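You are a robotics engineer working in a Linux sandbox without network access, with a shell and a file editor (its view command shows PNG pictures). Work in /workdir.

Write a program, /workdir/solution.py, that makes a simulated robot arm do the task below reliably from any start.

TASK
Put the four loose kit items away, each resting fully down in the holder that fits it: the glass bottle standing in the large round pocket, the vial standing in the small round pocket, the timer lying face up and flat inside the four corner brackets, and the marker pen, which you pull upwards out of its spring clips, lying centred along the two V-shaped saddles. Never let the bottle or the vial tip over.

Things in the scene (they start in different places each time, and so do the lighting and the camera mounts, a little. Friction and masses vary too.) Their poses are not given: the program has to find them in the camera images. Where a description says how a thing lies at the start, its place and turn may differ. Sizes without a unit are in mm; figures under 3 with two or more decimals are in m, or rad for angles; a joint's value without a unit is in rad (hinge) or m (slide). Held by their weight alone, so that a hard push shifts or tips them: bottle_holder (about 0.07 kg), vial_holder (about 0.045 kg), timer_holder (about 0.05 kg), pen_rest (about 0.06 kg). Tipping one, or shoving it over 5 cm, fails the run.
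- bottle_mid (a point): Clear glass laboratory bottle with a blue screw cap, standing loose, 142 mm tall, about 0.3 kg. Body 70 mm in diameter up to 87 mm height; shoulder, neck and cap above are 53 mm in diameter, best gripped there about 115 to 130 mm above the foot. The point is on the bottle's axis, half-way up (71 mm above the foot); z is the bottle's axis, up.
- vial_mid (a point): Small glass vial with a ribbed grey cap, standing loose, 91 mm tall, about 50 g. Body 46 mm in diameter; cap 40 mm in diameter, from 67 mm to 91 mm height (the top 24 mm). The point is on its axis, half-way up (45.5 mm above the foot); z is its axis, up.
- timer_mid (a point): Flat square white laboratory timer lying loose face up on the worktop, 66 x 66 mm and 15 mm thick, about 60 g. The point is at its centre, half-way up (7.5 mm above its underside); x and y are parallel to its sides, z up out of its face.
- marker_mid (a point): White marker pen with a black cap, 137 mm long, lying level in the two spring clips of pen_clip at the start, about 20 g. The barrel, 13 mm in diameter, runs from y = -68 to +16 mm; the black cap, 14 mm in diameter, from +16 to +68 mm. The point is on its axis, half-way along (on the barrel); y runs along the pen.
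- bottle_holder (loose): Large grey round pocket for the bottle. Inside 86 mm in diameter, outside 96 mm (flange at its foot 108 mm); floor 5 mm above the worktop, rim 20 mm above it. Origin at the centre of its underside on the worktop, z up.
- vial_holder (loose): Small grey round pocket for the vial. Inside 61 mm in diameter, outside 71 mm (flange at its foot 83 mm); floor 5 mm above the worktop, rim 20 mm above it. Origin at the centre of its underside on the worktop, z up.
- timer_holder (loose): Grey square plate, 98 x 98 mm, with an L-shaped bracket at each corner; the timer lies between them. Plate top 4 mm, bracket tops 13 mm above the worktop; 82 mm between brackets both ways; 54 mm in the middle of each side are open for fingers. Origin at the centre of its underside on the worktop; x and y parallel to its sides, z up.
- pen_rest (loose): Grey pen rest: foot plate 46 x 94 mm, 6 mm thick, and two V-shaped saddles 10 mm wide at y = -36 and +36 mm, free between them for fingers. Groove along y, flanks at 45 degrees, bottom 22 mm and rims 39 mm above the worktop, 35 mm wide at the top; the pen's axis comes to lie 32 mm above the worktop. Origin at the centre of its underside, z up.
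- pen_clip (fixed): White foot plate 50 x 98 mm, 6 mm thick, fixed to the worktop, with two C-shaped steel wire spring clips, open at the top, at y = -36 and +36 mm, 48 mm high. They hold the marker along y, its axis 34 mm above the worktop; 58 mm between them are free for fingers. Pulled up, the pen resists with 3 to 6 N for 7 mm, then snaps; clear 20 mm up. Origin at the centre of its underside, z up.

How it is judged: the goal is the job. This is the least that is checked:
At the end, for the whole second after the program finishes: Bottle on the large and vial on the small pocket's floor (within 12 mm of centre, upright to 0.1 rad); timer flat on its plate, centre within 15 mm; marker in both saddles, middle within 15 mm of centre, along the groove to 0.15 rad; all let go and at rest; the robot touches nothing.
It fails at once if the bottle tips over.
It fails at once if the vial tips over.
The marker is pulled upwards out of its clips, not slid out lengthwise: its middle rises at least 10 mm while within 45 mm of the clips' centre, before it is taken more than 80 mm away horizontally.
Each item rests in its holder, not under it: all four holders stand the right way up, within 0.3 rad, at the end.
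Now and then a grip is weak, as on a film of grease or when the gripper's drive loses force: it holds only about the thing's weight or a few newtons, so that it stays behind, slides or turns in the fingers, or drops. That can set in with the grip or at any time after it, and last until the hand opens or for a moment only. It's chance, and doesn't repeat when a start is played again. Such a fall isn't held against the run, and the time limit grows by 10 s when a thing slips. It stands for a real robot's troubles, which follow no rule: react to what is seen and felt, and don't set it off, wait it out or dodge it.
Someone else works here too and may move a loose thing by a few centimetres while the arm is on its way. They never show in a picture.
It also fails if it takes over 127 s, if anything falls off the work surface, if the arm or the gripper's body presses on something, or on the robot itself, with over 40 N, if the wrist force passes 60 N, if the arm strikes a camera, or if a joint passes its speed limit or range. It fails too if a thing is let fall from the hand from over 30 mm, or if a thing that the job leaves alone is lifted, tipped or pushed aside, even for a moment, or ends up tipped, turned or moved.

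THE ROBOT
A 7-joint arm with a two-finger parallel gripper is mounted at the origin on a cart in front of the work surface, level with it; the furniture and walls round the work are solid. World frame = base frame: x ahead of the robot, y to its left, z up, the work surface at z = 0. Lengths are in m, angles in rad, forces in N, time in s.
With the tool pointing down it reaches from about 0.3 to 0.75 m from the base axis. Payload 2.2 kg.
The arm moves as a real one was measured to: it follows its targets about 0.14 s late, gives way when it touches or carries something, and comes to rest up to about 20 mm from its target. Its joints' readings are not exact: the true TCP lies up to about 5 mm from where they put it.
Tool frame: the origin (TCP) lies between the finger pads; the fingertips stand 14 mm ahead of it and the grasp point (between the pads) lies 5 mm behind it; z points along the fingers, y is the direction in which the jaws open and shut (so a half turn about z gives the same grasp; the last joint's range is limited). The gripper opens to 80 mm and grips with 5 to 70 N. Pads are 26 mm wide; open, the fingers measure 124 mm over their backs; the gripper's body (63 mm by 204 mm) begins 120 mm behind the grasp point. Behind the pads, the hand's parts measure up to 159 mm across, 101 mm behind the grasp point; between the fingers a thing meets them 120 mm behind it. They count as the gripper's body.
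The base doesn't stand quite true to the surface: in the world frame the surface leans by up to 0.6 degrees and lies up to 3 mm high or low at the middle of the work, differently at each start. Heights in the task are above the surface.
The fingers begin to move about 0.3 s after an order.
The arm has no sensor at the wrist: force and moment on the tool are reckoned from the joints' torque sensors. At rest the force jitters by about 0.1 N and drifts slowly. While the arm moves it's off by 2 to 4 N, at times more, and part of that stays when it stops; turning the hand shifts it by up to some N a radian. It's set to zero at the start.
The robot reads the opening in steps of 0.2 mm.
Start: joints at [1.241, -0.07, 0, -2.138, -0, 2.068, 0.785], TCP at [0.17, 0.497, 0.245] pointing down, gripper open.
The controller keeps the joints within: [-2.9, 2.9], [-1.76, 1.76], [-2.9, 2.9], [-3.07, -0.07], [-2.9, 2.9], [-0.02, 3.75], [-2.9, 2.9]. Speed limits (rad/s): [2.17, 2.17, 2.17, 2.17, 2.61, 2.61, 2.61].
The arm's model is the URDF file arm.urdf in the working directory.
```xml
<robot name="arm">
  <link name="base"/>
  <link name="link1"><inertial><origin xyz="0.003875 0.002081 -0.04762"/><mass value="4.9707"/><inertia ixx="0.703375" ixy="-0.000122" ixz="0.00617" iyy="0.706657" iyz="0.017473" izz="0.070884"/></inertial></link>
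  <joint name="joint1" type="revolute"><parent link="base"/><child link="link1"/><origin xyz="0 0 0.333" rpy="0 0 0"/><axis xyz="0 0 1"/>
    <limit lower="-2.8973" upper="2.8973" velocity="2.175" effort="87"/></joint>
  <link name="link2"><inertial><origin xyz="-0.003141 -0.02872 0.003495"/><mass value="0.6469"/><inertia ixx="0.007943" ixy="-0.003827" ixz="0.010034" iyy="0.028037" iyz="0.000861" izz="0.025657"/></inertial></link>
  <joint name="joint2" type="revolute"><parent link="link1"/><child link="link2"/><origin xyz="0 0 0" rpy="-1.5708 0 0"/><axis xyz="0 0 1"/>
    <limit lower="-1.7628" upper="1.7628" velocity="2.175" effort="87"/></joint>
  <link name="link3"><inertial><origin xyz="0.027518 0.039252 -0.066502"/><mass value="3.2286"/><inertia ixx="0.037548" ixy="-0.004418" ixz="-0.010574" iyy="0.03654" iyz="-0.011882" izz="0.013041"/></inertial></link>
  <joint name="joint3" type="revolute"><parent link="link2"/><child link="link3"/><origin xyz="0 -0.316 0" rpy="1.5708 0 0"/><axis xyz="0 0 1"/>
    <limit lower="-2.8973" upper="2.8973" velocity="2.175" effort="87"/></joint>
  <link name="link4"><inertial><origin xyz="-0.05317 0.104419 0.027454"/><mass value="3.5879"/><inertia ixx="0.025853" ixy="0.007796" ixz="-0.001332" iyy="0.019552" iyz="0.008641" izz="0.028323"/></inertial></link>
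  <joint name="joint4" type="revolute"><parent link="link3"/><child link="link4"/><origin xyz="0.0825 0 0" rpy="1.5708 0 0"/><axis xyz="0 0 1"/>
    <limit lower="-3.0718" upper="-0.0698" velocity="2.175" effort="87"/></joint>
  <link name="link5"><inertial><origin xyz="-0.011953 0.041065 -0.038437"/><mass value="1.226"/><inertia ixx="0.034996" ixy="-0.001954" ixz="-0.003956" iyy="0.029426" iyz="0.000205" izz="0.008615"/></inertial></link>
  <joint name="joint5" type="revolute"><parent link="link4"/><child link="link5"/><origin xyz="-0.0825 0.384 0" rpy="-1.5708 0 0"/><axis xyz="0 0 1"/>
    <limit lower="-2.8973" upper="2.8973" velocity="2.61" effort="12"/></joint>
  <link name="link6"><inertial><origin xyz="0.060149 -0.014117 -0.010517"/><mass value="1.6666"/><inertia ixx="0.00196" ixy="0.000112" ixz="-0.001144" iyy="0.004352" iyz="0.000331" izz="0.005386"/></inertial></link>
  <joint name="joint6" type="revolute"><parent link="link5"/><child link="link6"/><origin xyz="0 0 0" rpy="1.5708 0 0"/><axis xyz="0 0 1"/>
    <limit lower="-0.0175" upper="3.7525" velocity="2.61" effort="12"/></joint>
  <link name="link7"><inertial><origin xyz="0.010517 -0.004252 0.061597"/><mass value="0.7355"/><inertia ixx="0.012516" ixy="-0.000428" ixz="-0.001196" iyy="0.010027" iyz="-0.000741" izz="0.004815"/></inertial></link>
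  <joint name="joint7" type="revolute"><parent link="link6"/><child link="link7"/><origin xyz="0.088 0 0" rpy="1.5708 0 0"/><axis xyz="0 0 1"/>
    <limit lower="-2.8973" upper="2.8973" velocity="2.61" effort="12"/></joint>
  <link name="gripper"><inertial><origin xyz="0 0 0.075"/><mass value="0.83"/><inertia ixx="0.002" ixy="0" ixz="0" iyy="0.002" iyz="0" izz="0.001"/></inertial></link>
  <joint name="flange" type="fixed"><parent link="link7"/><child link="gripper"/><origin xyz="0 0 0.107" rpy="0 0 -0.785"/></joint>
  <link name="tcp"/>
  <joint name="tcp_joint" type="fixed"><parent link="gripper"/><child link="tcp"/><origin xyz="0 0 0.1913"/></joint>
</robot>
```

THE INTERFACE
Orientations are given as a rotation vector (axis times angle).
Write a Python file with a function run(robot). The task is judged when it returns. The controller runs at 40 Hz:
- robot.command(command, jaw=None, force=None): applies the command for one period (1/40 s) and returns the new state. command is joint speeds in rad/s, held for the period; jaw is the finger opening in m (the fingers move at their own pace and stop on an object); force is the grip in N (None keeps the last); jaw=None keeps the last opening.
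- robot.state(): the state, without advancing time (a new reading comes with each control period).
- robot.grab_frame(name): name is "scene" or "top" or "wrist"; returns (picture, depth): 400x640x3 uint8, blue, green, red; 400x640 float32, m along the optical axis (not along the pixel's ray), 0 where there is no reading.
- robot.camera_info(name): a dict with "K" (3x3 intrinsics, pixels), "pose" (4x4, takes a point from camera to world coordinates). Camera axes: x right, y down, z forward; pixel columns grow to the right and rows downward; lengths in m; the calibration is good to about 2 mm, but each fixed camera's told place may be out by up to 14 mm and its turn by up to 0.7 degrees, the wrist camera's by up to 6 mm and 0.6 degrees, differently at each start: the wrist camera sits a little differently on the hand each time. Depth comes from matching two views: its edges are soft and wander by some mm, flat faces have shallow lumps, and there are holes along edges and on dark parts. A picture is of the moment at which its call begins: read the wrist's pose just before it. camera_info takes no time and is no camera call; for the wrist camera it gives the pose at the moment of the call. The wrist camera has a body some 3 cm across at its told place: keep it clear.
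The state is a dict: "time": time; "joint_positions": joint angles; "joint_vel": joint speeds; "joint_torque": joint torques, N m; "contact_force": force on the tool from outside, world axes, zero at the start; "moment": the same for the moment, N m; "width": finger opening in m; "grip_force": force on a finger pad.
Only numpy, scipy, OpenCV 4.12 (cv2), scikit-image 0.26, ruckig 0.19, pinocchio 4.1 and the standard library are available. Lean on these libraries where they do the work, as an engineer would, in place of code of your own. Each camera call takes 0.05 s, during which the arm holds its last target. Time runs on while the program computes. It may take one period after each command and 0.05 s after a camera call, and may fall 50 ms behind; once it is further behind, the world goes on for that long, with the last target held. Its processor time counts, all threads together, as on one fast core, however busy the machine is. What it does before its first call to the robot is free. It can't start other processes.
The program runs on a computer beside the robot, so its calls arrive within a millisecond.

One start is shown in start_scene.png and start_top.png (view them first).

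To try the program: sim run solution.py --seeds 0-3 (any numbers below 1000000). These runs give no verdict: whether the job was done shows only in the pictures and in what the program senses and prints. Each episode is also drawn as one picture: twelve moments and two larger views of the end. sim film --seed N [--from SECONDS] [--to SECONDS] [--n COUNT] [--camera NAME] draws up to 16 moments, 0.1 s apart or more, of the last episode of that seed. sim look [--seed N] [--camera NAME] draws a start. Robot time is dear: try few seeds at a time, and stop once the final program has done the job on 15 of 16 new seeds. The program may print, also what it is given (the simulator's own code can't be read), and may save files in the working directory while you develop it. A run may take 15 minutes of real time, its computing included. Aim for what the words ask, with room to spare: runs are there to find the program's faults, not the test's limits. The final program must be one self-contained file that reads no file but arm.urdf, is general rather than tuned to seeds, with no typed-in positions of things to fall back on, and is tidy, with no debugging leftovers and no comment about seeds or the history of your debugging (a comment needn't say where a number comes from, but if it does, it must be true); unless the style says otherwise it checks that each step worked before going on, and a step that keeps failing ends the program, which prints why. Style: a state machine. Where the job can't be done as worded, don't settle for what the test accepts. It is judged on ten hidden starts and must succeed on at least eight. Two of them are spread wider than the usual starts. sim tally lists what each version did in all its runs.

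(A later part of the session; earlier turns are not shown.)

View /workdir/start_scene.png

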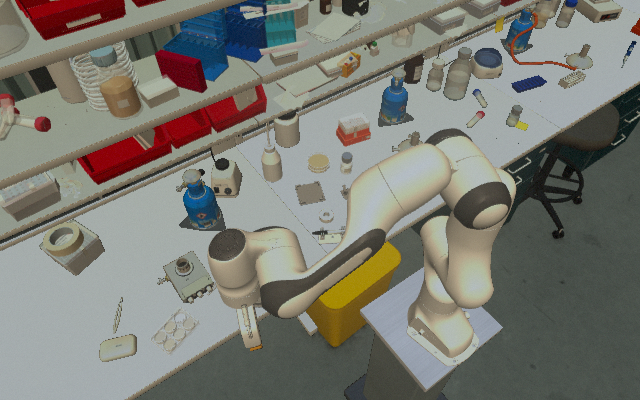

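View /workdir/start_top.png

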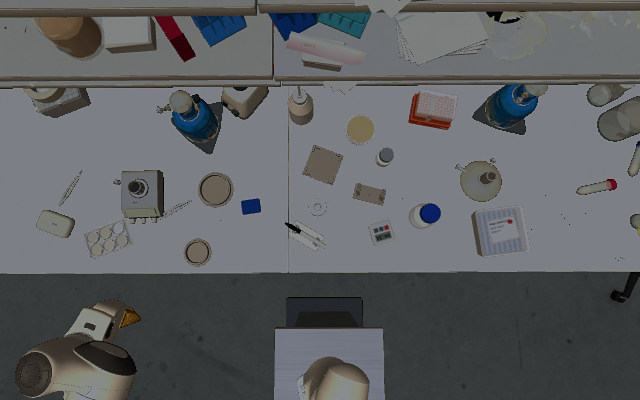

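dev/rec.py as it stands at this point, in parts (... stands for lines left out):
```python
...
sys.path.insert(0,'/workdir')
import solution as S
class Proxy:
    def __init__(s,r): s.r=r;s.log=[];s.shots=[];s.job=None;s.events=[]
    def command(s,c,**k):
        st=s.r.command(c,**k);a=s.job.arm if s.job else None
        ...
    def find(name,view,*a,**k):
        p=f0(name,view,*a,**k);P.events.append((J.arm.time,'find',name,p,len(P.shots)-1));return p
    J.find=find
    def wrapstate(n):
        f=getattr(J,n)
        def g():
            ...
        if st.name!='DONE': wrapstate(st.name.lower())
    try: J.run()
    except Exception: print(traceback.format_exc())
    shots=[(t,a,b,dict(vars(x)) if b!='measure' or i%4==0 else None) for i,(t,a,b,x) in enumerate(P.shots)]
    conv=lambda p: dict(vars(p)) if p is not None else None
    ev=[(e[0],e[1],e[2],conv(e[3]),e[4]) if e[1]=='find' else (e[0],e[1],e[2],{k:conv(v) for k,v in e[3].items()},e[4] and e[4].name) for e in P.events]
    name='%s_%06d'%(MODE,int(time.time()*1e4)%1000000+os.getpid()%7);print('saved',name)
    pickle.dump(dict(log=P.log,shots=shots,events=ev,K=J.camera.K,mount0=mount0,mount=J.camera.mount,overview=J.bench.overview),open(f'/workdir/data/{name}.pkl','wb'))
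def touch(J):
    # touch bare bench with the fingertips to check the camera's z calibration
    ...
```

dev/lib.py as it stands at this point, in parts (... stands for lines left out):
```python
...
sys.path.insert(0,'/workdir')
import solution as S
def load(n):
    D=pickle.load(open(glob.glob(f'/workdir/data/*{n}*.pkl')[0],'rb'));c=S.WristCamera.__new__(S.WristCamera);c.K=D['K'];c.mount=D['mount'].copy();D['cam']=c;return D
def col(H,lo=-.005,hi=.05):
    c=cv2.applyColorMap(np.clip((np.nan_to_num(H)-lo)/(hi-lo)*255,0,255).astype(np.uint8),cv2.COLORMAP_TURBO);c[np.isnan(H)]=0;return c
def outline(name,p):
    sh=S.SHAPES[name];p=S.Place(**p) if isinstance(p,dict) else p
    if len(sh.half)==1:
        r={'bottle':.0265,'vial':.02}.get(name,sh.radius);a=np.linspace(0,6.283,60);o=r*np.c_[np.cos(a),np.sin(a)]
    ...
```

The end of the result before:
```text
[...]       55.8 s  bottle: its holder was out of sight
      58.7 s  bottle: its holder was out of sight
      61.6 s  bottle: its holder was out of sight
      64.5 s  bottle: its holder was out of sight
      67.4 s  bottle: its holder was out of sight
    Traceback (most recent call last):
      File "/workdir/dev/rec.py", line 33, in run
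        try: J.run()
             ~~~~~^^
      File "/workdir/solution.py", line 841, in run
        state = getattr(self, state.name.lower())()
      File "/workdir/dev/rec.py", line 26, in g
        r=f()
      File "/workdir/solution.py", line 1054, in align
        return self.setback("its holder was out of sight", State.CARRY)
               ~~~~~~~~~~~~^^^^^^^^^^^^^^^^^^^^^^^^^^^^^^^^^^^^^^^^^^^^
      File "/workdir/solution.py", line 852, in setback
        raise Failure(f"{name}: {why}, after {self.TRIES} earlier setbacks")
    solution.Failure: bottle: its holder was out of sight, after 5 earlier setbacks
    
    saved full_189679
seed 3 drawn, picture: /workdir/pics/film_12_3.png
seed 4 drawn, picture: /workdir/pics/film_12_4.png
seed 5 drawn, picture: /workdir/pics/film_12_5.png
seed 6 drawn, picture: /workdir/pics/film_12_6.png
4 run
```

```bash
cd /workdir; ls -la data; wc solution.py; df -h . | tail -1; sim film --seed 6 --from 40 --to 58 --n 16 --camera wrist
```

View /workdir/pics/film_12_5.png

```text
total 356044
drwxr-xr-x 2 agent agent     4096 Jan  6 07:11 .
drwxr-xr-x 5 agent agent     4096 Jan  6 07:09 ..
-rw-r--r-- 1 agent agent 67108864 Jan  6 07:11 full_046455.pkl
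-rw-r--r-- 1 agent agent 67108864 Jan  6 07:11 full_046992.pkl
-rw-r--r-- 1 agent agent 67108864 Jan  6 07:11 full_081269.pkl
-rw-r--r-- 1 agent agent 67108864 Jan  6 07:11 full_189679.pkl
-rw-r--r-- 1 agent agent 29279248 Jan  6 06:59 probe.pkl
-rw-r--r-- 1 agent agent   695304 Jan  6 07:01 probe2.pkl
-rw-r--r-- 1 agent agent  7170203 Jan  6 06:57 start_0.pkl
-rw-r--r-- 1 agent agent  7170203 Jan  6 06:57 start_1.pkl
-rw-r--r-- 1 agent agent 12957575 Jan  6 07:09 survey_627933.pkl
-rw-r--r-- 1 agent agent 12943067 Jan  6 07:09 survey_628413.pkl
-rw-r--r-- 1 agent agent 12957161 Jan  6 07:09 survey_630055.pkl
-rw-r--r-- 1 agent agent 12957935 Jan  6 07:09 survey_630407.pkl
 1126  5910 50501 solution.py
/dev/vda        252G  2.8G   79G   4% /
picture: /workdir/pics/part_0_6.png
```

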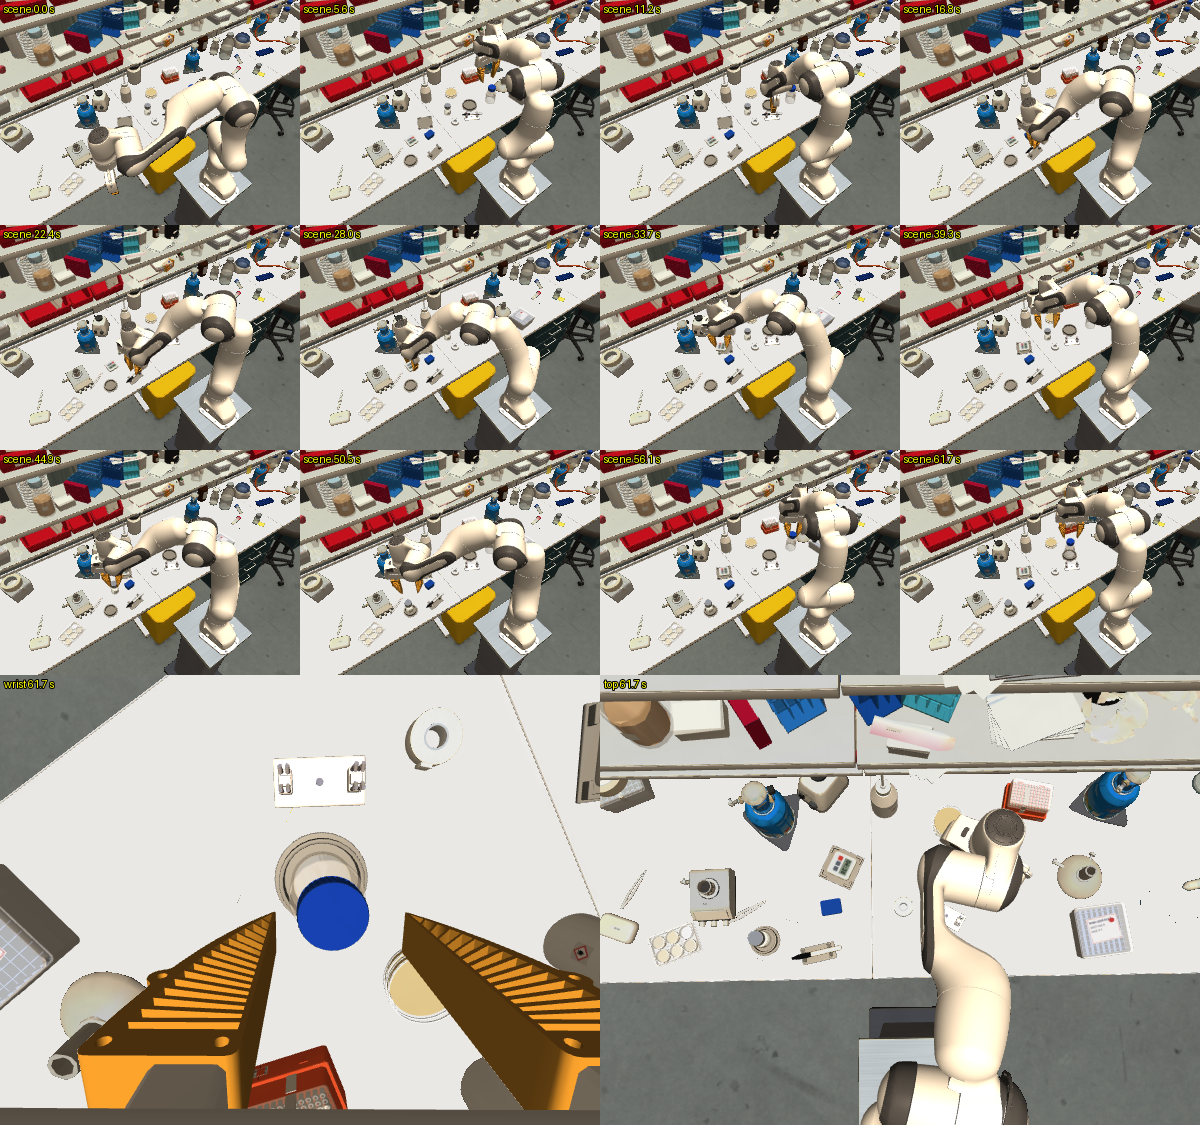

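View /workdir/pics/part_0_6.png

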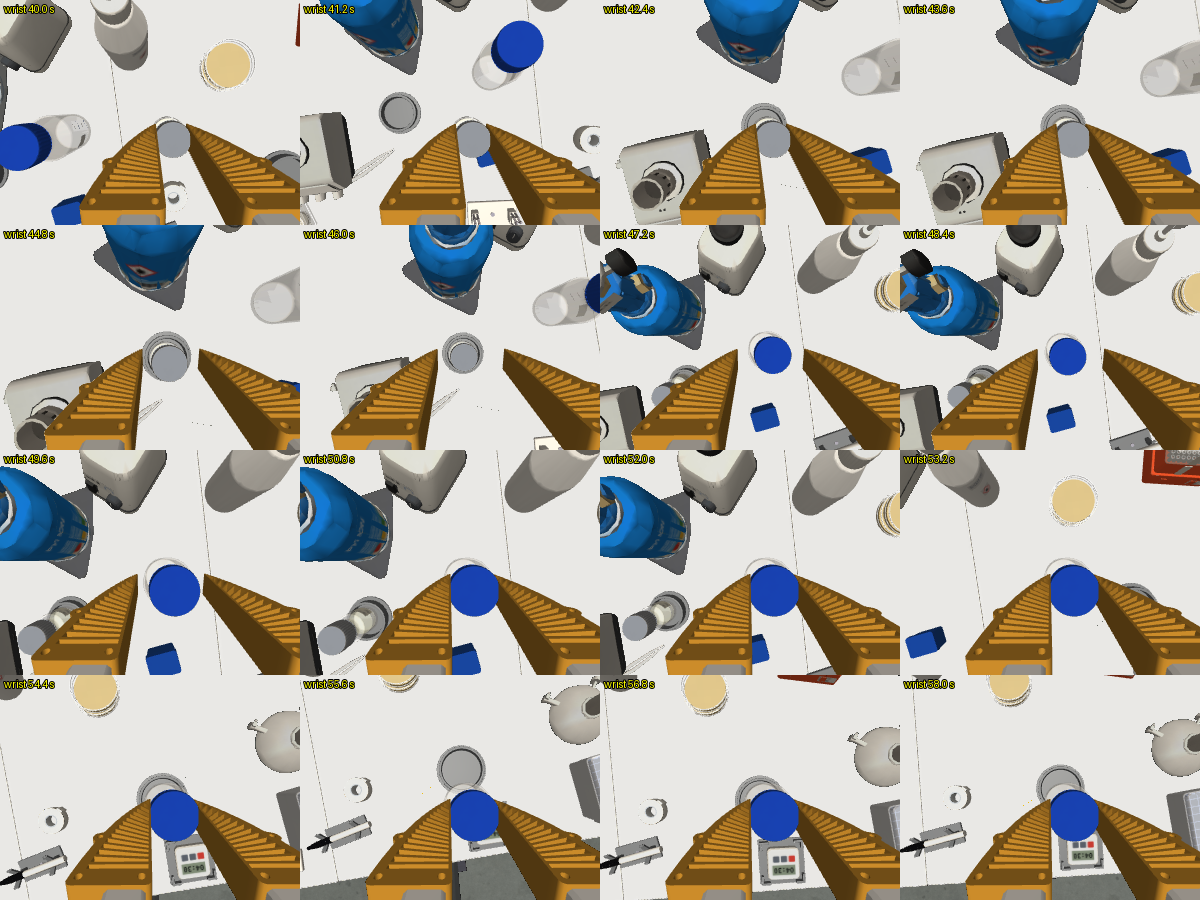

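```bash
cd /workdir; rm data/full_*; python - <<'E'
s=open('solution.py').read()
def R(a,b):
    global s
    assert s.count(a)==1,a;s=s.replace(a,b)
def B(a,b,new):
    global s
    i=s.index(a);j=s.index(b,i);s=s[:i]+new+s[j:]
R('''    play: float         # how far''','''    stand_off: float    # how far back from the holder the hand waits, so that the camera sees past the item
    play: float         # how far''')
R("0.0255, 0.008)","0.0255, 0.075, 0.008)");R("0.004, 0.011)","0.004, 0.080, 0.011)");R("0.068, 0.005, 0.009","0.068, 0.005, 0.075, 0.009");R("0.110, 0.005, 0.009","0.110, 0.005, 0.095, 0.009")
R('''DT = 1 / 40
''','''URDF = "arm.urdf"
DT = 1 / 40
''')
R('''URDF = "arm.urdf"


def run''','def run')
R("import os\n","")
B("class Grip:","# ------------------------------------------------------------------- motion",'''class Grip:
    """An item in the hand, and a watch on whether it stays as it was gripped."""

    def __init__(self, item, place, arm, camera):
        self.item, self.arm, self.camera = item, arm, camera
        shot = camera.shoot()
        view, pose = View(shot, camera), arm.pose()
        self.start, self.width = place, arm.width
        self.along = float(((place.xy - pose[:2]) @ turn(pose[3]))[0])  # the jaws centre it the other way
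        self.hang = pose[2] - (place.bench + place.top - item.height)   # TCP above the underside
        self.slide = self.tilt = 0.0
        self.tolerated = np.zeros(2)
        self.least_force = 0.4 * item.force
        band = 0.005 + place.tilt * SHAPES[item.name].radius
        top = view.on(SHAPES[item.name], place, 0.003, place.top - band, place.top + band) & view.good
        self.pixels = top & ~grown(~top & (shot.depth > 0), 2)
        self.depth = shot.depth[self.pixels]
        self.points = view.in_tool[self.pixels]
        self.last_look = arm.time

    def lost(self):
        return self.arm.width < self.width - min(0.010, self.width / 2)

    def weak(self):
        return self.arm.state["grip_force"] < self.least_force

    def shifted(self):
        return (np.abs([self.slide, self.tilt] - self.tolerated) > [0.005, 0.12]).any()

    def tolerate(self):
        """Accept the grip as it is now, and watch only for further slip."""
        self.tolerated = np.array([self.slide, self.tilt])
        self.least_force = 0.0

    def measure(self):
        """See how far the item has slid down and turned since it was gripped."""
        depth = self.camera.shoot().depth[self.pixels]
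        self.last_look = self.arm.time
        sunk = (self.points[:, 2] - self.camera.mount[2, 3]) * (depth / self.depth - 1)
        valid = depth > 0
        if valid.sum() > 30:
            x = self.points[valid, 0] - self.along
            slope, _, slide = fit_plane(np.c_[x, 0 * x, sunk[valid]], (0.02, 0.008, 0.004))
            self.slide, self.tilt = float(np.clip(slide, -0.02, 0.04)), float(np.arctan(slope))

    def failing(self):
        """Check the grip by feel, and five times a second by sight."""
        if self.lost() or self.weak():
            return True
        if self.arm.time - self.last_look > 0.14:
            self.measure()
        return self.shifted()

    def droop(self):
        """How far the item's lowest edge hangs below the middle of its underside."""
        return SHAPES[self.item.name].half[0] * np.sin(min(self.start.tilt + abs(self.tilt), 1.5))

    def depth_below(self):
        """The item's lowest point, below the TCP."""
        return self.hang + self.slide + self.droop()

    def pose_over(self, xy, yaw, lowest):
        """The hand pose that brings the item's centre over xy and its lowest point to a given z."""
        return np.r_[xy - turn(yaw)[:, 0] * self.along, lowest + self.depth_below(), yaw, self.arm.goal[4]]

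    def place(self):
        """Where the item is now."""
        pose, bench = self.arm.pose(), self.start.bench
        top = pose[2] - self.hang - self.slide + self.item.height - bench
        return Place(pose[:2] + turn(pose[3])[:, 0] * self.along, pose[3], top, bench)

    def spheres(self):
        """Spheres (x, y, z, radius) that stand for the item, in the frame of a hand that does not lean."""
        shape = SHAPES[self.item.name]
        radius = min(shape.half.min(), shape.height / 2)
        if shape.period:
            u, v = (np.linspace(radius - h, h - radius, int(h / radius)) for h in shape.half)
            spheres = [(a, b, -radius, radius) for a in u for b in v]
        else:
            spheres = [(0, 0, -z, radius) for z in np.linspace(radius, shape.height - radius, 4)]
            spheres += [(*(0.7 * radius * turn(a)[0]), -0.3 * radius, 0.3 * radius) for a in np.arange(8) * np.pi / 4]
        return np.array(spheres) + [self.along, 0, self.depth_below(), 0]


''')
B("class Load:","class Obstacles:","")
B("    def clearance(self, poses, opening, load=None):","def route(",'''    def clearance(self, poses, opening, grip=None):
        gaps = self.gaps(poses, hand_spheres(opening))
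        if grip:
            gaps = np.minimum(gaps, self.gaps(poses * [1, 1, 1, 1, 0], grip.spheres()))
        return gaps

    def beneath(self, poses, grip):
        """The clearance that a gripped item would have on the bench below each pose."""
        landed = poses * [1, 1, 0, 1, 0] + [0, 0, grip.start.bench + grip.depth_below(), 0, 0]
        return self.gaps(landed, grip.spheres())


''')
B("    def plan(self, start","        ends = np.array",'''    def safe(self, xy):
        """Which points are in easy reach and back from the bench's front edge."""
        return (xy[..., 0] > self.edge + 0.045) & between(np.linalg.norm(xy, axis=-1), REACH[0] + 0.04, REACH[1] - 0.02)

    def plan(self, start, goal, opening, grip=None):
        """The best path between two hand poses.

        It keeps clear of everything, and wide of the bottle and the vial, which may have
        been moved. A gripped item goes low and over bare bench, where a fall does least harm.
        """
        without = (grip.item.name,) if grip else ()
        obstacles = self.obstacles(without)
        berth = Obstacles(np.vstack([SHAPES[name].solid(self.places[name], 0.03)
                                     for name in ("bottle", "vial") if name not in without]))
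        pace = CARRY if grip else TRAVEL
''')
B("        needed = min(0.008","        best_cost, best =",'''        needed = min(0.008, obstacles.clearance(ends, opening, grip).min() - 0.003)
        lowest = ends[:, 2].min()
        heights = {start[2], goal[2], *np.arange(lowest + 0.025, 0.33, 0.025)}
        options = []
        for curve in curves(start[:2], goal[:2]):
            length = np.linalg.norm(np.diff(curve, axis=0), axis=1).sum()
            outside = np.mean(~self.safe(curve))
            if outside == 0 or not options or (outside < 0.2 and not self.safe(ends[:, :2]).all()):
                options += [((length + np.abs(ends[:, 2] - h).sum()) / pace.speed + 10 * length * outside
                             + (25 * (h - lowest) if grip else 0), h, curve) for h in heights]
''')
R("from straight to well bent, each with its length.","from straight to well bent.")
R('''        curve = start + s * chord + 3 * s * (1 - s) * (a * (1 - s) + b * s) * side
        yield curve, np.linalg.norm(np.diff(curve, axis=0), axis=1).sum()
''','''        yield start + s * chord + 3 * s * (1 - s) * (a * (1 - s) + b * s) * side
''')
R("gaps = obstacles.clearance(poses, opening, load)","gaps = obstacles.clearance(poses, opening, grip)")
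B("            cost += 0.3 * np.sum(berth","            if cost < best_cost:",'''            cost += 0.3 * np.sum(berth.clearance(poses, opening, grip) < 0.005)
            if grip:
                cost += 0.2 * np.sum(obstacles.beneath(poses, grip) < 0.008)
''')
R("        self.clutter = None\n","        self.clutter = None\n        self.edge = None            # x of the bench's front edge\n")
R("        self.map_clutter(heights)\n","        self.edge = heights.xy[np.isfinite(heights.heights).mean(1) > 0.2, 0, 0].min()\n        self.map_clutter(heights)\n")
s=s[:s.index("# -------------------------------------------------------- the state machine")]+'''# -------------------------------------------------------- the state machine

class State(Enum):
    SURVEY = auto()     # find the kit
    CHOOSE = auto()     # settle on the next item and how to take it
    APPROACH = auto()   # hover over it and see exactly where it is
    GRASP = auto()
    LIFT = auto()
    CARRY = auto()      # to just short of its holder, and see exactly where that is
    ALIGN = auto()      # over the holder
    LOWER = auto()
    SET_DOWN = auto()   # the grip is failing: put the item on bare bench, to take it afresh
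    RELEASE = auto()
    VERIFY = auto()     # see where the item has ended up
    DONE = auto()


class Job:
    # Wrist camera viewpoints that between them cover the bench as far as the arm reaches ahead.
    VIEWPOINTS = ((0.38, 0.24), (0.52, 0.22), (0.46, 0.0), (0.52, -0.22), (0.38, -0.24))
    SURVEY_HEIGHT = 0.26
    HOVER = 0.03        # fingertips above an item, when looking at it
    OVER_RIM = 0.012    # a carried item above its holder's highest point
    TRIES = 6

    def __init__(self, robot):
        self.arm = Arm(robot)
        self.camera = WristCamera(self.arm)
        self.bench = Bench(overview(robot))
        self.places = self.bench.places
        self.todo = list(ITEMS)
        self.setbacks = Counter()
        self.state = State.SURVEY
        self.item = self.hover = self.grip = None
        self.calibrated = False
        self.sightings = 0      # of the holder in the same place, during this carry

    def run(self):
        while self.state is not State.DONE:
            self.state = getattr(self, self.state.name.lower())()
        self.say("all four items are in their holders")

    def say(self, text):
        print(f"{self.arm.time:6.1f} s  {text}")

    def setback(self, why, state):
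        """Note a failed step and go on with the given state, unless it keeps failing."""
        name = self.item.name if self.item else "survey"
        self.setbacks[name] += 1
        if self.setbacks[name] >= self.TRIES:
            raise Failure(f"{name}: {why} (setback {self.TRIES} of {self.TRIES})")
        self.say(f"{name}: {why}")
        return state

    # Seeing

    def look(self):
        """A view from the wrist, without the item in the hand."""
        view = self.camera.look()
        if self.grip:
            held = self.grip.place()
            underside = held.top - self.item.height - self.grip.droop()
            view.good &= ~grown(view.on(SHAPES[self.item.name], held, 0.012, underside - 0.004, 1), 3)
        return view

    def match(self, name, view, within=0.07, occupied=False):
        """The best match for a thing near where it was last seen."""
        shape, last = SHAPES[name], self.places[name]
        span = within + (shape.margin + 2) * CELL
        heights = HeightMap([view], last.xy - span, last.xy + span)
        allowed = np.linalg.norm(heights.xy - last.xy, axis=-1) < within
        if name in HOLDERS:
            return heights.match(shape, allowed & ~CLIP.covers(heights.xy, self.bench.clip), occupied)
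        return heights.measure_top(shape, heights.match(shape, allowed))

    def find(self, name, view):
        """Update a thing's place from a view. Returns how far it has moved, or None if it is not seen."""
        place = self.match(name, view)
        if place.score < FOUND:
            return None
        moved = np.linalg.norm(place.xy - self.places[name].xy)
        if moved > 0.015:
            self.say(f"{name} is {moved * 1000:.0f} mm from where it was expected")
        self.places[name] = place
        return moved

    # Choosing poses

    def grasp_height(self, item, place):
        return place.bench + max(place.top - item.height + item.tips, 0.002) + TIP

    def hover_height(self, place):
        return place.bench + place.top + self.HOVER + TIP

    def room(self, item, name, lean):
        """The hand yaws that suit an item at its own place or in its holder, and the clearance of each."""
        place = self.places[name]
        if name == item.holder:
            place = replace(place, top=item.seat + item.height)
        obstacles = self.bench.obstacles((item.name, item.holder) + (("clip",) if item.name == "marker" else ()))
        yaws = yaw_choices(SHAPES[name], place)
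        levels = np.linspace(self.grasp_height(item, place), self.hover_height(place), 3)
        poses = np.array([[*place.xy, z, yaw, lean] for yaw in yaws for z in levels])
        return yaws, obstacles.clearance(poses, item.opening).reshape(len(yaws), -1).min(1)

    def plan_grasp(self, item):
        """The pose to hover at, and the least clearance of the pick and the placement.

        A bottle or a vial may be taken with the hand leaning, to keep the wrist off the shelves.
        """
        place, best = self.places[item.name], None
        for lean in (0.0,) if SHAPES[item.name].period else (0.0, 0.22):
            yaws, gaps = self.room(item, item.name, lean)
            pick = np.argmax(gaps - TURN_COST * np.abs(yaws - self.arm.goal[3]))
            gap = min(gaps[pick], self.room(item, item.holder, lean)[1].max())
            if best is None or gap > best[1] + 0.005:
                best = np.r_[place.xy, self.hover_height(place), yaws[pick], lean], gap
            if gap > 0.03:
                break
        return best

    def aligned(self, name):
        """The yaw nearest the hand's that suits a thing."""
        yaw, period = self.arm.goal[3], SHAPES[name].period
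        return yaw + wrap(self.places[name].yaw - yaw, period) if period else yaw

    def over_holder(self, yaw):
        holder = self.places[self.item.holder]
        return self.grip.pose_over(holder.xy, yaw, holder.bench + holder.top + self.OVER_RIM)

    def stand_off_pose(self):
        """A pose just short of the holder, turned as the item will be put in, and if possible over bare bench."""
        item, poses, merits = self.item, [], []
        for yaw, gap in zip(*self.room(item, item.holder, self.arm.goal[4])):
            for share, side, up in itertools.product((1, 0.6), (0, -0.03, 0.03), (0, 0.03, 0.08, 0.14)):
                poses.append(self.over_holder(yaw) + np.r_[turn(yaw) @ [-share * item.stand_off, side], up, 0, 0])
                merits.append(gap - TURN_COST * abs(yaw - self.arm.goal[3])
                              - 0.03 * (1 - share) - 0.1 * abs(side) - 0.3 * up)
        poses, obstacles = np.array(poses), self.bench.obstacles((item.name,))
        merits += 3 * np.minimum(obstacles.clearance(poses, item.width, self.grip), 0.018)
        merits -= 0.012 * (obstacles.beneath(poses, self.grip) < 0.003) + 0.05 * ~self.bench.safe(poses[:, :2])
        return poses[np.argmax(merits)]

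    def bare_spot(self):
        """The nearest pose from which the item can go straight down onto bare bench."""
        here = self.arm.goal
        steps = np.array(list(itertools.product(np.arange(-8, 9) * 0.015, repeat=2)))
        poses = here + np.c_[steps, np.zeros((len(steps), 3))]
        obstacles = self.bench.obstacles((self.item.name,))
        down = poses * [1, 1, 0, 1, 1] + [0, 0, self.grip.start.bench + max(self.grip.hang, TIP), 0, 0]
        gaps = np.minimum(obstacles.beneath(poses, self.grip), obstacles.clearance(down, self.item.opening))
        merits = 20 * np.minimum(gaps, 0.008) - np.linalg.norm(steps, axis=1) - 0.1 * ~self.bench.safe(poses[:, :2])
        return poses[np.argmax(merits)]

    # Moving

    def travel(self, goal, opening):
        self.arm.jaws(opening, wait=False)
        self.arm.follow(self.bench.plan(self.arm.goal, goal, max(opening, self.arm.width)))
        self.arm.settle(0.003)

    def convey(self, goal, tolerance):
        """Move the gripped item. False if the grip fails on the way."""
        path = self.bench.plan(self.arm.goal, goal, self.item.width, self.grip)
        return self.arm.follow(path, self.grip.failing) and self.arm.settle(tolerance, stop=self.grip.failing)

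    def slipped(self):
        """Stop, see what has become of the grip, and return the state to go on with."""
        grip, arm = self.grip, self.arm
        arm.settle(0.004, 0.2)
        grip.measure()
        if grip.lost():
            return self.setback("slipped out of the fingers", State.RELEASE)
        if not grip.weak() and not grip.shifted():
            self.say(f"{self.item.name}: the grip faltered, but it has not moved")
            return self.state
        why = (f"slid {grip.slide * 1000:.0f} mm and turned {grip.tilt:.2f} rad in a grip of "
               f"{arm.state['grip_force']:.0f} N")
        if grip.place().top - grip.droop() - grip.start.top < 0.008 and self.state is State.LIFT:
            return self.setback(f"{why}, and stayed behind", State.RELEASE)
        if self.item.name == "marker" and abs(grip.tilt) < 0.6:     # on the bench it could roll away
            grip.tolerate()
            return self.setback(why, self.state)
        return self.setback(why, State.SET_DOWN)

    # The states

    def survey(self):
        viewpoints = self.VIEWPOINTS if self.arm.goal[1] > 0 else self.VIEWPOINTS[::-1]
        shots = []
        for xy in viewpoints:
            pose = np.r_[xy, self.SURVEY_HEIGHT, 0, 0]
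            if self.item and not shots:
                self.travel(pose, OPEN)
            else:
                self.arm.line(pose, TRAVEL)
                self.arm.settle(0.01, 0.3)
            shots.append(self.camera.shoot())
        if not self.calibrated:
            shift = self.camera.calibrate(shots)
            self.calibrated = True
            self.say(f"the wrist camera sits {np.round(shift * 1000, 1)} mm from its told place")
        missing = self.bench.survey([View(shot, self.camera) for shot in shots])
        if missing:
            return self.setback(f"cannot see {', '.join(missing)} the right way up on the bench", State.SURVEY)
        return State.CHOOSE

    def choose(self):
        """Take the first item with room to work; a cramped one waits for its neighbours to go."""
        if not self.todo:
            return State.DONE
        best = None
        for item in self.todo:
            pose, gap = self.plan_grasp(item)
            if best is None or gap > best[2]:
                best = item, pose, gap
            if gap > 0.012:
                break
        self.item, self.hover, gap = best
        if gap < -0.004:
            return self.setback("no room for the hand at it or at its holder", State.SURVEY)
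        self.say(f"{self.item.name}: next, with {gap * 1000:.0f} mm of room")
        return State.APPROACH

    def approach(self):
        item = self.item
        self.travel(self.hover, item.opening)
        for _ in range(3):
            moved = self.find(item.name, self.look())
            if moved is None:
                return self.setback("not where it was last seen", State.SURVEY)
            if moved > 0.015:
                return self.setback("has been moved", State.CHOOSE)
            place = self.places[item.name]
            self.arm.line(np.r_[place.xy, self.hover_height(place), self.aligned(item.name), self.hover[4]], NEAR)
            self.arm.settle(0.002)
            if moved < 0.006:
                return State.GRASP
        return self.setback("will not keep still", State.CHOOSE)

    def grasp(self):
        item, arm = self.item, self.arm
        place, hover = self.places[item.name], arm.goal
        z = self.grasp_height(item, place)
        arm.descend(z, NEAR, 6)
        if arm.pose()[2] > z + 0.005:
            problem = "the fingers met something on the way down"
        elif np.linalg.norm(self.match(item.name, self.look()).xy - arm.pose()[:2]) > 0.008:
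            problem = "not between the fingers"
        else:
            arm.jaws(0.0, item.force)
            grip = Grip(item, place, arm, self.camera)
            if abs(arm.width - item.width) < 0.007 and not grip.weak():
                self.grip, self.sightings = grip, 0
                return State.LIFT
            problem = f"the jaws closed to {arm.width * 1000:.0f} mm with {arm.state['grip_force']:.0f} N"
            arm.jaws(item.opening)
        arm.line(hover, NEAR)
        return self.setback(problem, State.CHOOSE)

    def lift(self):
        """Straight up, which also pulls the marker out of its clips."""
        arm, grip = self.arm, self.grip
        clear = self.places[self.item.holder].top + self.OVER_RIM
        if self.item.name == "marker":
            clear = CLIP.height + 0.015
        z = grip.start.bench + max(clear, grip.start.top - self.item.height + 0.015) + grip.depth_below()
        if arm.line(at_height(arm.goal, z), NEAR, grip.failing) and arm.settle(0.003, 0.5, grip.failing):
            return State.CARRY
        return self.slipped()

    def carry(self):
        if not self.convey(self.stand_off_pose(), 0.003):
            return self.slipped()
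        moved = self.find(self.item.holder, self.look())
        if moved is None:
            self.lost_holder = True
            return self.setback("its holder is not where it was last seen", State.SET_DOWN)
        if moved > 0.015:
            self.sightings = 0
            return self.setback("its holder has been moved", State.CARRY)
        self.sightings += 1
        return State.ALIGN

    def align(self):
        """From overhead only the holder's near edge shows: enough to tell that it is still there."""
        name = self.item.holder
        if not self.convey(self.over_holder(self.aligned(name)), 0.0012):
            return self.slipped()
        moved = np.linalg.norm(self.match(name, self.look()).xy - self.places[name].xy)
        if moved > 0.010 and self.sightings < 2:
            return self.setback("its holder may have been moved", State.CARRY)
        return State.LOWER

    def lower(self):
        item, arm, grip = self.item, self.arm, self.grip
        above = arm.goal
        seat = self.places[item.holder].bench + item.seat
        arm.descend(seat + grip.hang - 0.008, FEEL, 5)
        grip.measure()
        gap = arm.pose()[2] - grip.depth_below() - seat
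        if gap > 0.005 and not grip.lost():
            arm.line(above, NEAR)
            self.sightings = 0
            return self.setback(f"caught {gap * 1000:.0f} mm above its seat", State.CARRY)
        return State.RELEASE

    def set_down(self):
        arm, grip = self.arm, self.grip
        spot = self.bare_spot()
        if self.sightings:      # its holder will do, if that is nearer
            holder = self.over_holder(self.aligned(self.item.holder))
            if np.linalg.norm(holder[:2] - arm.goal[:2]) < np.linalg.norm(spot[:2] - arm.goal[:2]):
                if arm.line(holder, NEAR, grip.lost) and arm.settle(0.002, 0.4, grip.lost):
                    return State.LOWER
                return State.RELEASE
        if arm.line(spot, NEAR, grip.lost):
            arm.descend(grip.start.bench + max(grip.hang - 0.004, TIP - 0.002), NEAR, 5, grip.lost)
        return State.RELEASE

    def release(self):
        item, arm = self.item, self.arm
        arm.jaws(item.opening)
        if arm.width < item.opening - 0.004:
            return self.setback("the jaws will not open", State.RELEASE)
        left = self.grip.place()
        left.top = max(left.top, item.height)
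        self.places[item.name], self.grip = left, None
        arm.line(at_height(arm.goal, max(arm.goal[2], self.hover_height(left))), NEAR)
        arm.settle(0.003)
        return State.VERIFY

    def verify(self):
        item, view = self.item, self.look()
        if self.find(item.name, view) is None:
            return self.setback("out of sight after letting go", State.SURVEY)
        place, shape = self.places[item.name], SHAPES[item.name]
        if self.lost_holder:
            self.lost_holder = False
            return State.SURVEY
        if np.linalg.norm(place.xy - self.places[item.holder].xy) > 0.05:
            return State.CHOOSE
        holder = self.match(item.holder, view, 0.03, occupied=True)
        if holder.score < FOUND:
            holder = self.places[item.holder]
        off = np.linalg.norm(place.xy - holder.xy)
        high = place.top - item.height - item.seat
        askew = abs(wrap(place.yaw - holder.yaw, shape.period)) if shape.period else 0.0
        report = (f"{off * 1000:.1f} mm off centre, {high * 1000:.1f} mm above its seat, "
                  f"tilted {place.tilt:.2f} and turned {askew:.2f} rad")
        self.places[item.holder] = holder
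        if off > item.play or abs(high) > 0.004 or place.tilt > 0.08 or askew > 0.12:
            return self.setback(f"not in its holder: {report}", State.CHOOSE)
        self.say(f"{item.name}: put away, {report}")
        self.todo.remove(item)
        return State.CHOOSE


def run(robot):
    try:
        Job(robot).run()
    except Failure as failure:
        print(f"Giving up: {failure}.")
'''
R("        self.calibrated = False\n","        self.calibrated = self.lost_holder = False\n")
R("from dataclasses import dataclass","from collections import Counter\nfrom dataclasses import dataclass, replace")
R('''
CELL = 0.002            # of a height map
''','''HOLDERS = {item.holder: item.name for item in ITEMS}

CELL = 0.002            # of a height map
FOUND = 0.3             # the least score of a match that counts
''')
R("        homes = {item.holder: item.name for item in ITEMS}\n","")
s=s.replace("in homes","in HOLDERS").replace("homes[name]","HOLDERS[name]").replace("place.score < 0.3:","place.score < FOUND:")
R('''                place = heights.match(shape, allowed, stride=3)
                heights.measure_top(shape, place)
''','''                place = heights.measure_top(shape, heights.match(shape, allowed, stride=3))
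''')
R('"""Fill in how high the top of an item is, and how it slopes."""','"""An item\'s place, with the height and the slope of its top filled in."""')
R('''            place.score = 0.0
            return
''','''            return replace(place, score=0.0)
''')
R("        place.top, place.tilt = float(plane[2]), float(np.hypot(*plane[:2]))","        return replace(place, top=float(plane[2]), tilt=float(np.hypot(*plane[:2])))")
R('''def hand_spheres(opening):''','''TURN_COST = 0.004       # clearance worth giving up to turn the hand a radian less


def hand_spheres(opening):''')
open('solution.py','w').write(s)

s=open('dev/rec.py').read()
B("    f0=J.find","    def wrapstate",'''    f0=J.match
    def match(name,view,*a,**k):
        p=f0(name,view,*a,**k);P.events.append((J.arm.time,'find',name,p,len(P.shots)-1));return p
    J.match=match
    m0=S.Grip.measure
    def measure(g): m0(g);P.grips.append((J.arm.time,g.slide,g.tilt,len(g.depth)))
    S.Grip.measure=measure
''')
R("s.events=[]","s.events=[];s.grips=[]")
B("    shots=[(t,a,b","    conv=",'''    def pack(x): return dict(image=S.cv2.imencode('.jpg',x.image,[1,93])[1],depth=S.cv2.imencode('.png',np.clip(x.depth*20000,0,65535).astype(np.uint16))[1],tool=x.tool,width=x.width)
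    shots=[(t,a,b,pack(x)) for i,(t,a,b,x) in enumerate(P.shots)]
''')
R("dict(log=P.log,","dict(log=P.log,grips=P.grips,")
R("J.run()","J.run()")
open('dev/rec.py','w').write(s)
s=open('dev/lib.py').read()
R("D['cam']=c;return D","""D['cam']=c
    for s in D['shots']:
        x=s[3]
        if x and x['image'].ndim<3: x['image']=cv2.imdecode(x['image'],1);x['depth']=cv2.imdecode(x['depth'],-1).astype(np.float32)/20000
    return D""")
open('dev/lib.py','w').write(s)
E
sim run dev/rec.py --seeds 6-9; ls -la data
```

```text
seed 6: ran (74.08 s, 5.61 s of it while the program computed)
  peaks (forces smoothed over 0.04 s; joint_speed as a share of its limit): {'wrist_N': 7.07, 'joint_speed': 0.6}
  printed:
       6.3 s  the wrist camera sits [-0.4 -1.7  7. ] mm from its told place
       6.3 s  marker: next, with 40 mm of room
      15.4 s  marker: slid 0 mm and turned 0.00 rad in a grip of 12 N
      23.4 s  marker: put away, 2.0 mm off centre, -0.2 mm above its seat, tilted 0.00 and turned 0.02 rad
      23.4 s  timer: next, with 40 mm of room
      36.4 s  timer: put away, 0.8 mm off centre, 0.7 mm above its seat, tilted 0.00 and turned 0.01 rad
      36.4 s  vial: next, with 40 mm of room
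      42.9 s  vial: the jaws closed to 38 mm with 5 N
      42.9 s  vial: next, with 40 mm of room
      56.1 s  vial: put away, 2.6 mm off centre, 0.7 mm above its seat, tilted 0.03 and turned 0.00 rad
      56.1 s  bottle: next, with 40 mm of room
      71.8 s  bottle: put away, 1.0 mm off centre, 1.3 mm above its seat, tilted 0.00 and turned 0.00 rad
      71.8 s  all four items are in their holders
    saved full_695453
seed 7: ran (63.76 s, 5.41 s of it while the program computed)
  peaks (forces smoothed over 0.04 s; joint_speed as a share of its limit): {'wrist_N': 6.7, 'joint_speed': 0.74}
  printed:
       6.3 s  the wrist camera sits [-0.4  1.6  4.9] mm from its told place
       6.3 s  marker: next, with 33 mm of room
      21.6 s  marker: put away, 1.1 mm off centre, -0.2 mm above its seat, tilted 0.01 and turned 0.00 rad
      21.6 s  timer: next, with 20 mm of room
      35.0 s  timer: put away, 0.7 mm off centre, 0.6 mm above its seat, tilted 0.00 and turned 0.01 rad
      35.0 s  vial: next, with 40 mm of room
      47.6 s  vial: put away, 1.6 mm off centre, 0.5 mm above its seat, tilted 0.02 and turned 0.00 rad
      47.6 s  bottle: next, with 40 mm of room
      61.6 s  bottle: put away, 1.7 mm off centre, 1.1 mm above its seat, tilted 0.01 and turned 0.00 rad
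      61.6 s  all four items are in their holders
    saved full_538633
seed 8: ran (9.87 s, 1.99 s of it while the program computed)
  peaks (forces smoothed over 0.04 s; joint_speed as a share of its limit): {'wrist_N': 3.22, 'joint_speed': 0.46}
  printed:
       6.5 s  the wrist camera sits [0.8 1.7 4.6] mm from its told place
       6.5 s  marker: next, with 14 mm of room
    Traceback (most recent call last):
      File "/workdir/dev/rec.py", line 36, in run
        try: J.run()
             ~~~~~^^
      File "/workdir/solution.py", line 863, in run
        self.state = getattr(self, self.state.name.lower())()
                     ~~~~~~~~~~~~~~~~~~~~~~~~~~~~~~~~~~~~~~^^
      File "/workdir/dev/rec.py", line 29, in g
        r=f()
      File "/workdir/solution.py", line 1050, in approach
        self.travel(self.hover, item.opening)
        ~~~~~~~~~~~^^^^^^^^^^^^^^^^^^^^^^^^^^
      File "/workdir/solution.py", line 982, in travel
        self.arm.follow(self.bench.plan(self.arm.goal, goal, max(opening, self.arm.width)))
                        ~~~~~~~~~~~~~~~^^^^^^^^^^^^^^^^^^^^^^^^^^^^^^^^^^^^^^^^^^^^^^^^^^^
      File "/workdir/solution.py", line 801, in plan
        raise Failure(f"no clear way from {start[:3].round(3)} to {goal[:3].round(3)}")
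    solution.Failure: no clear way from [ 0.38 -0.24  0.26] to [0.666 0.262 0.083]
    
    saved full_817607
seed 9: ran (69.48 s, 5.47 s of it while the program computed)
  peaks (forces smoothed over 0.04 s; joint_speed as a share of its limit): {'wrist_N': 6.47, 'joint_speed': 0.64}; upsets: ['bottle was moved 22 mm at 9.2 s']
  printed:
       6.5 s  the wrist camera sits [-0.9 -2.5  4.4] mm from its told place
       6.5 s  marker: next, with 32 mm of room
      24.6 s  marker: put away, 0.5 mm off centre, -0.1 mm above its seat, tilted 0.01 and turned 0.01 rad
      24.6 s  timer: next, with 40 mm of room
      39.1 s  timer: put away, 0.9 mm off centre, 0.7 mm above its seat, tilted 0.00 and turned 0.02 rad
      39.1 s  vial: next, with 40 mm of room
      54.9 s  vial: put away, 1.3 mm off centre, 0.5 mm above its seat, tilted 0.02 and turned 0.00 rad
      54.9 s  bottle: next, with 40 mm of room
      57.3 s  bottle is 22 mm from where it was expected
      57.3 s  bottle: has been moved
      57.3 s  bottle: next, with 40 mm of room
      67.3 s  bottle: put away, 0.9 mm off centre, 1.3 mm above its seat, tilted 0.00 and turned 0.00 rad
      67.3 s  all four items are in their holders
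    saved full_687473
seed 6 drawn, picture: /workdir/pics/film_16_6.png
seed 7 drawn, picture: /workdir/pics/film_16_7.png
seed 8 drawn, picture: /workdir/pics/film_16_8.png
seed 9 drawn, picture: /workdir/pics/film_16_9.png
4 run
total 234888
drwxr-xr-x 2 agent agent     4096 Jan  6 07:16 .
drwxr-xr-x 5 agent agent     4096 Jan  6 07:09 ..
-rw-r--r-- 1 agent agent 43793506 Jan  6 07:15 full_538633.pkl
-rw-r--r-- 1 agent agent 45821733 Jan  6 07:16 full_687473.pkl
-rw-r--r-- 1 agent agent 52729136 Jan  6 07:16 full_695453.pkl
-rw-r--r-- 1 agent agent  2020796 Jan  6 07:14 full_817607.pkl
-rw-r--r-- 1 agent agent 29279248 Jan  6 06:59 probe.pkl
-rw-r--r-- 1 agent agent   695304 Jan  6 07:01 probe2.pkl
-rw-r--r-- 1 agent agent  7170203 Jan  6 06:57 start_0.pkl
-rw-r--r-- 1 agent agent  7170203 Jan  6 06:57 start_1.pkl
-rw-r--r-- 1 agent agent 12957575 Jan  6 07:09 survey_627933.pkl
-rw-r--r-- 1 agent agent 12943067 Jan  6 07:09 survey_628413.pkl
-rw-r--r-- 1 agent agent 12957161 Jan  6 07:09 survey_630055.pkl
-rw-r--r-- 1 agent agent 12957935 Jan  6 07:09 survey_630407.pkl
```

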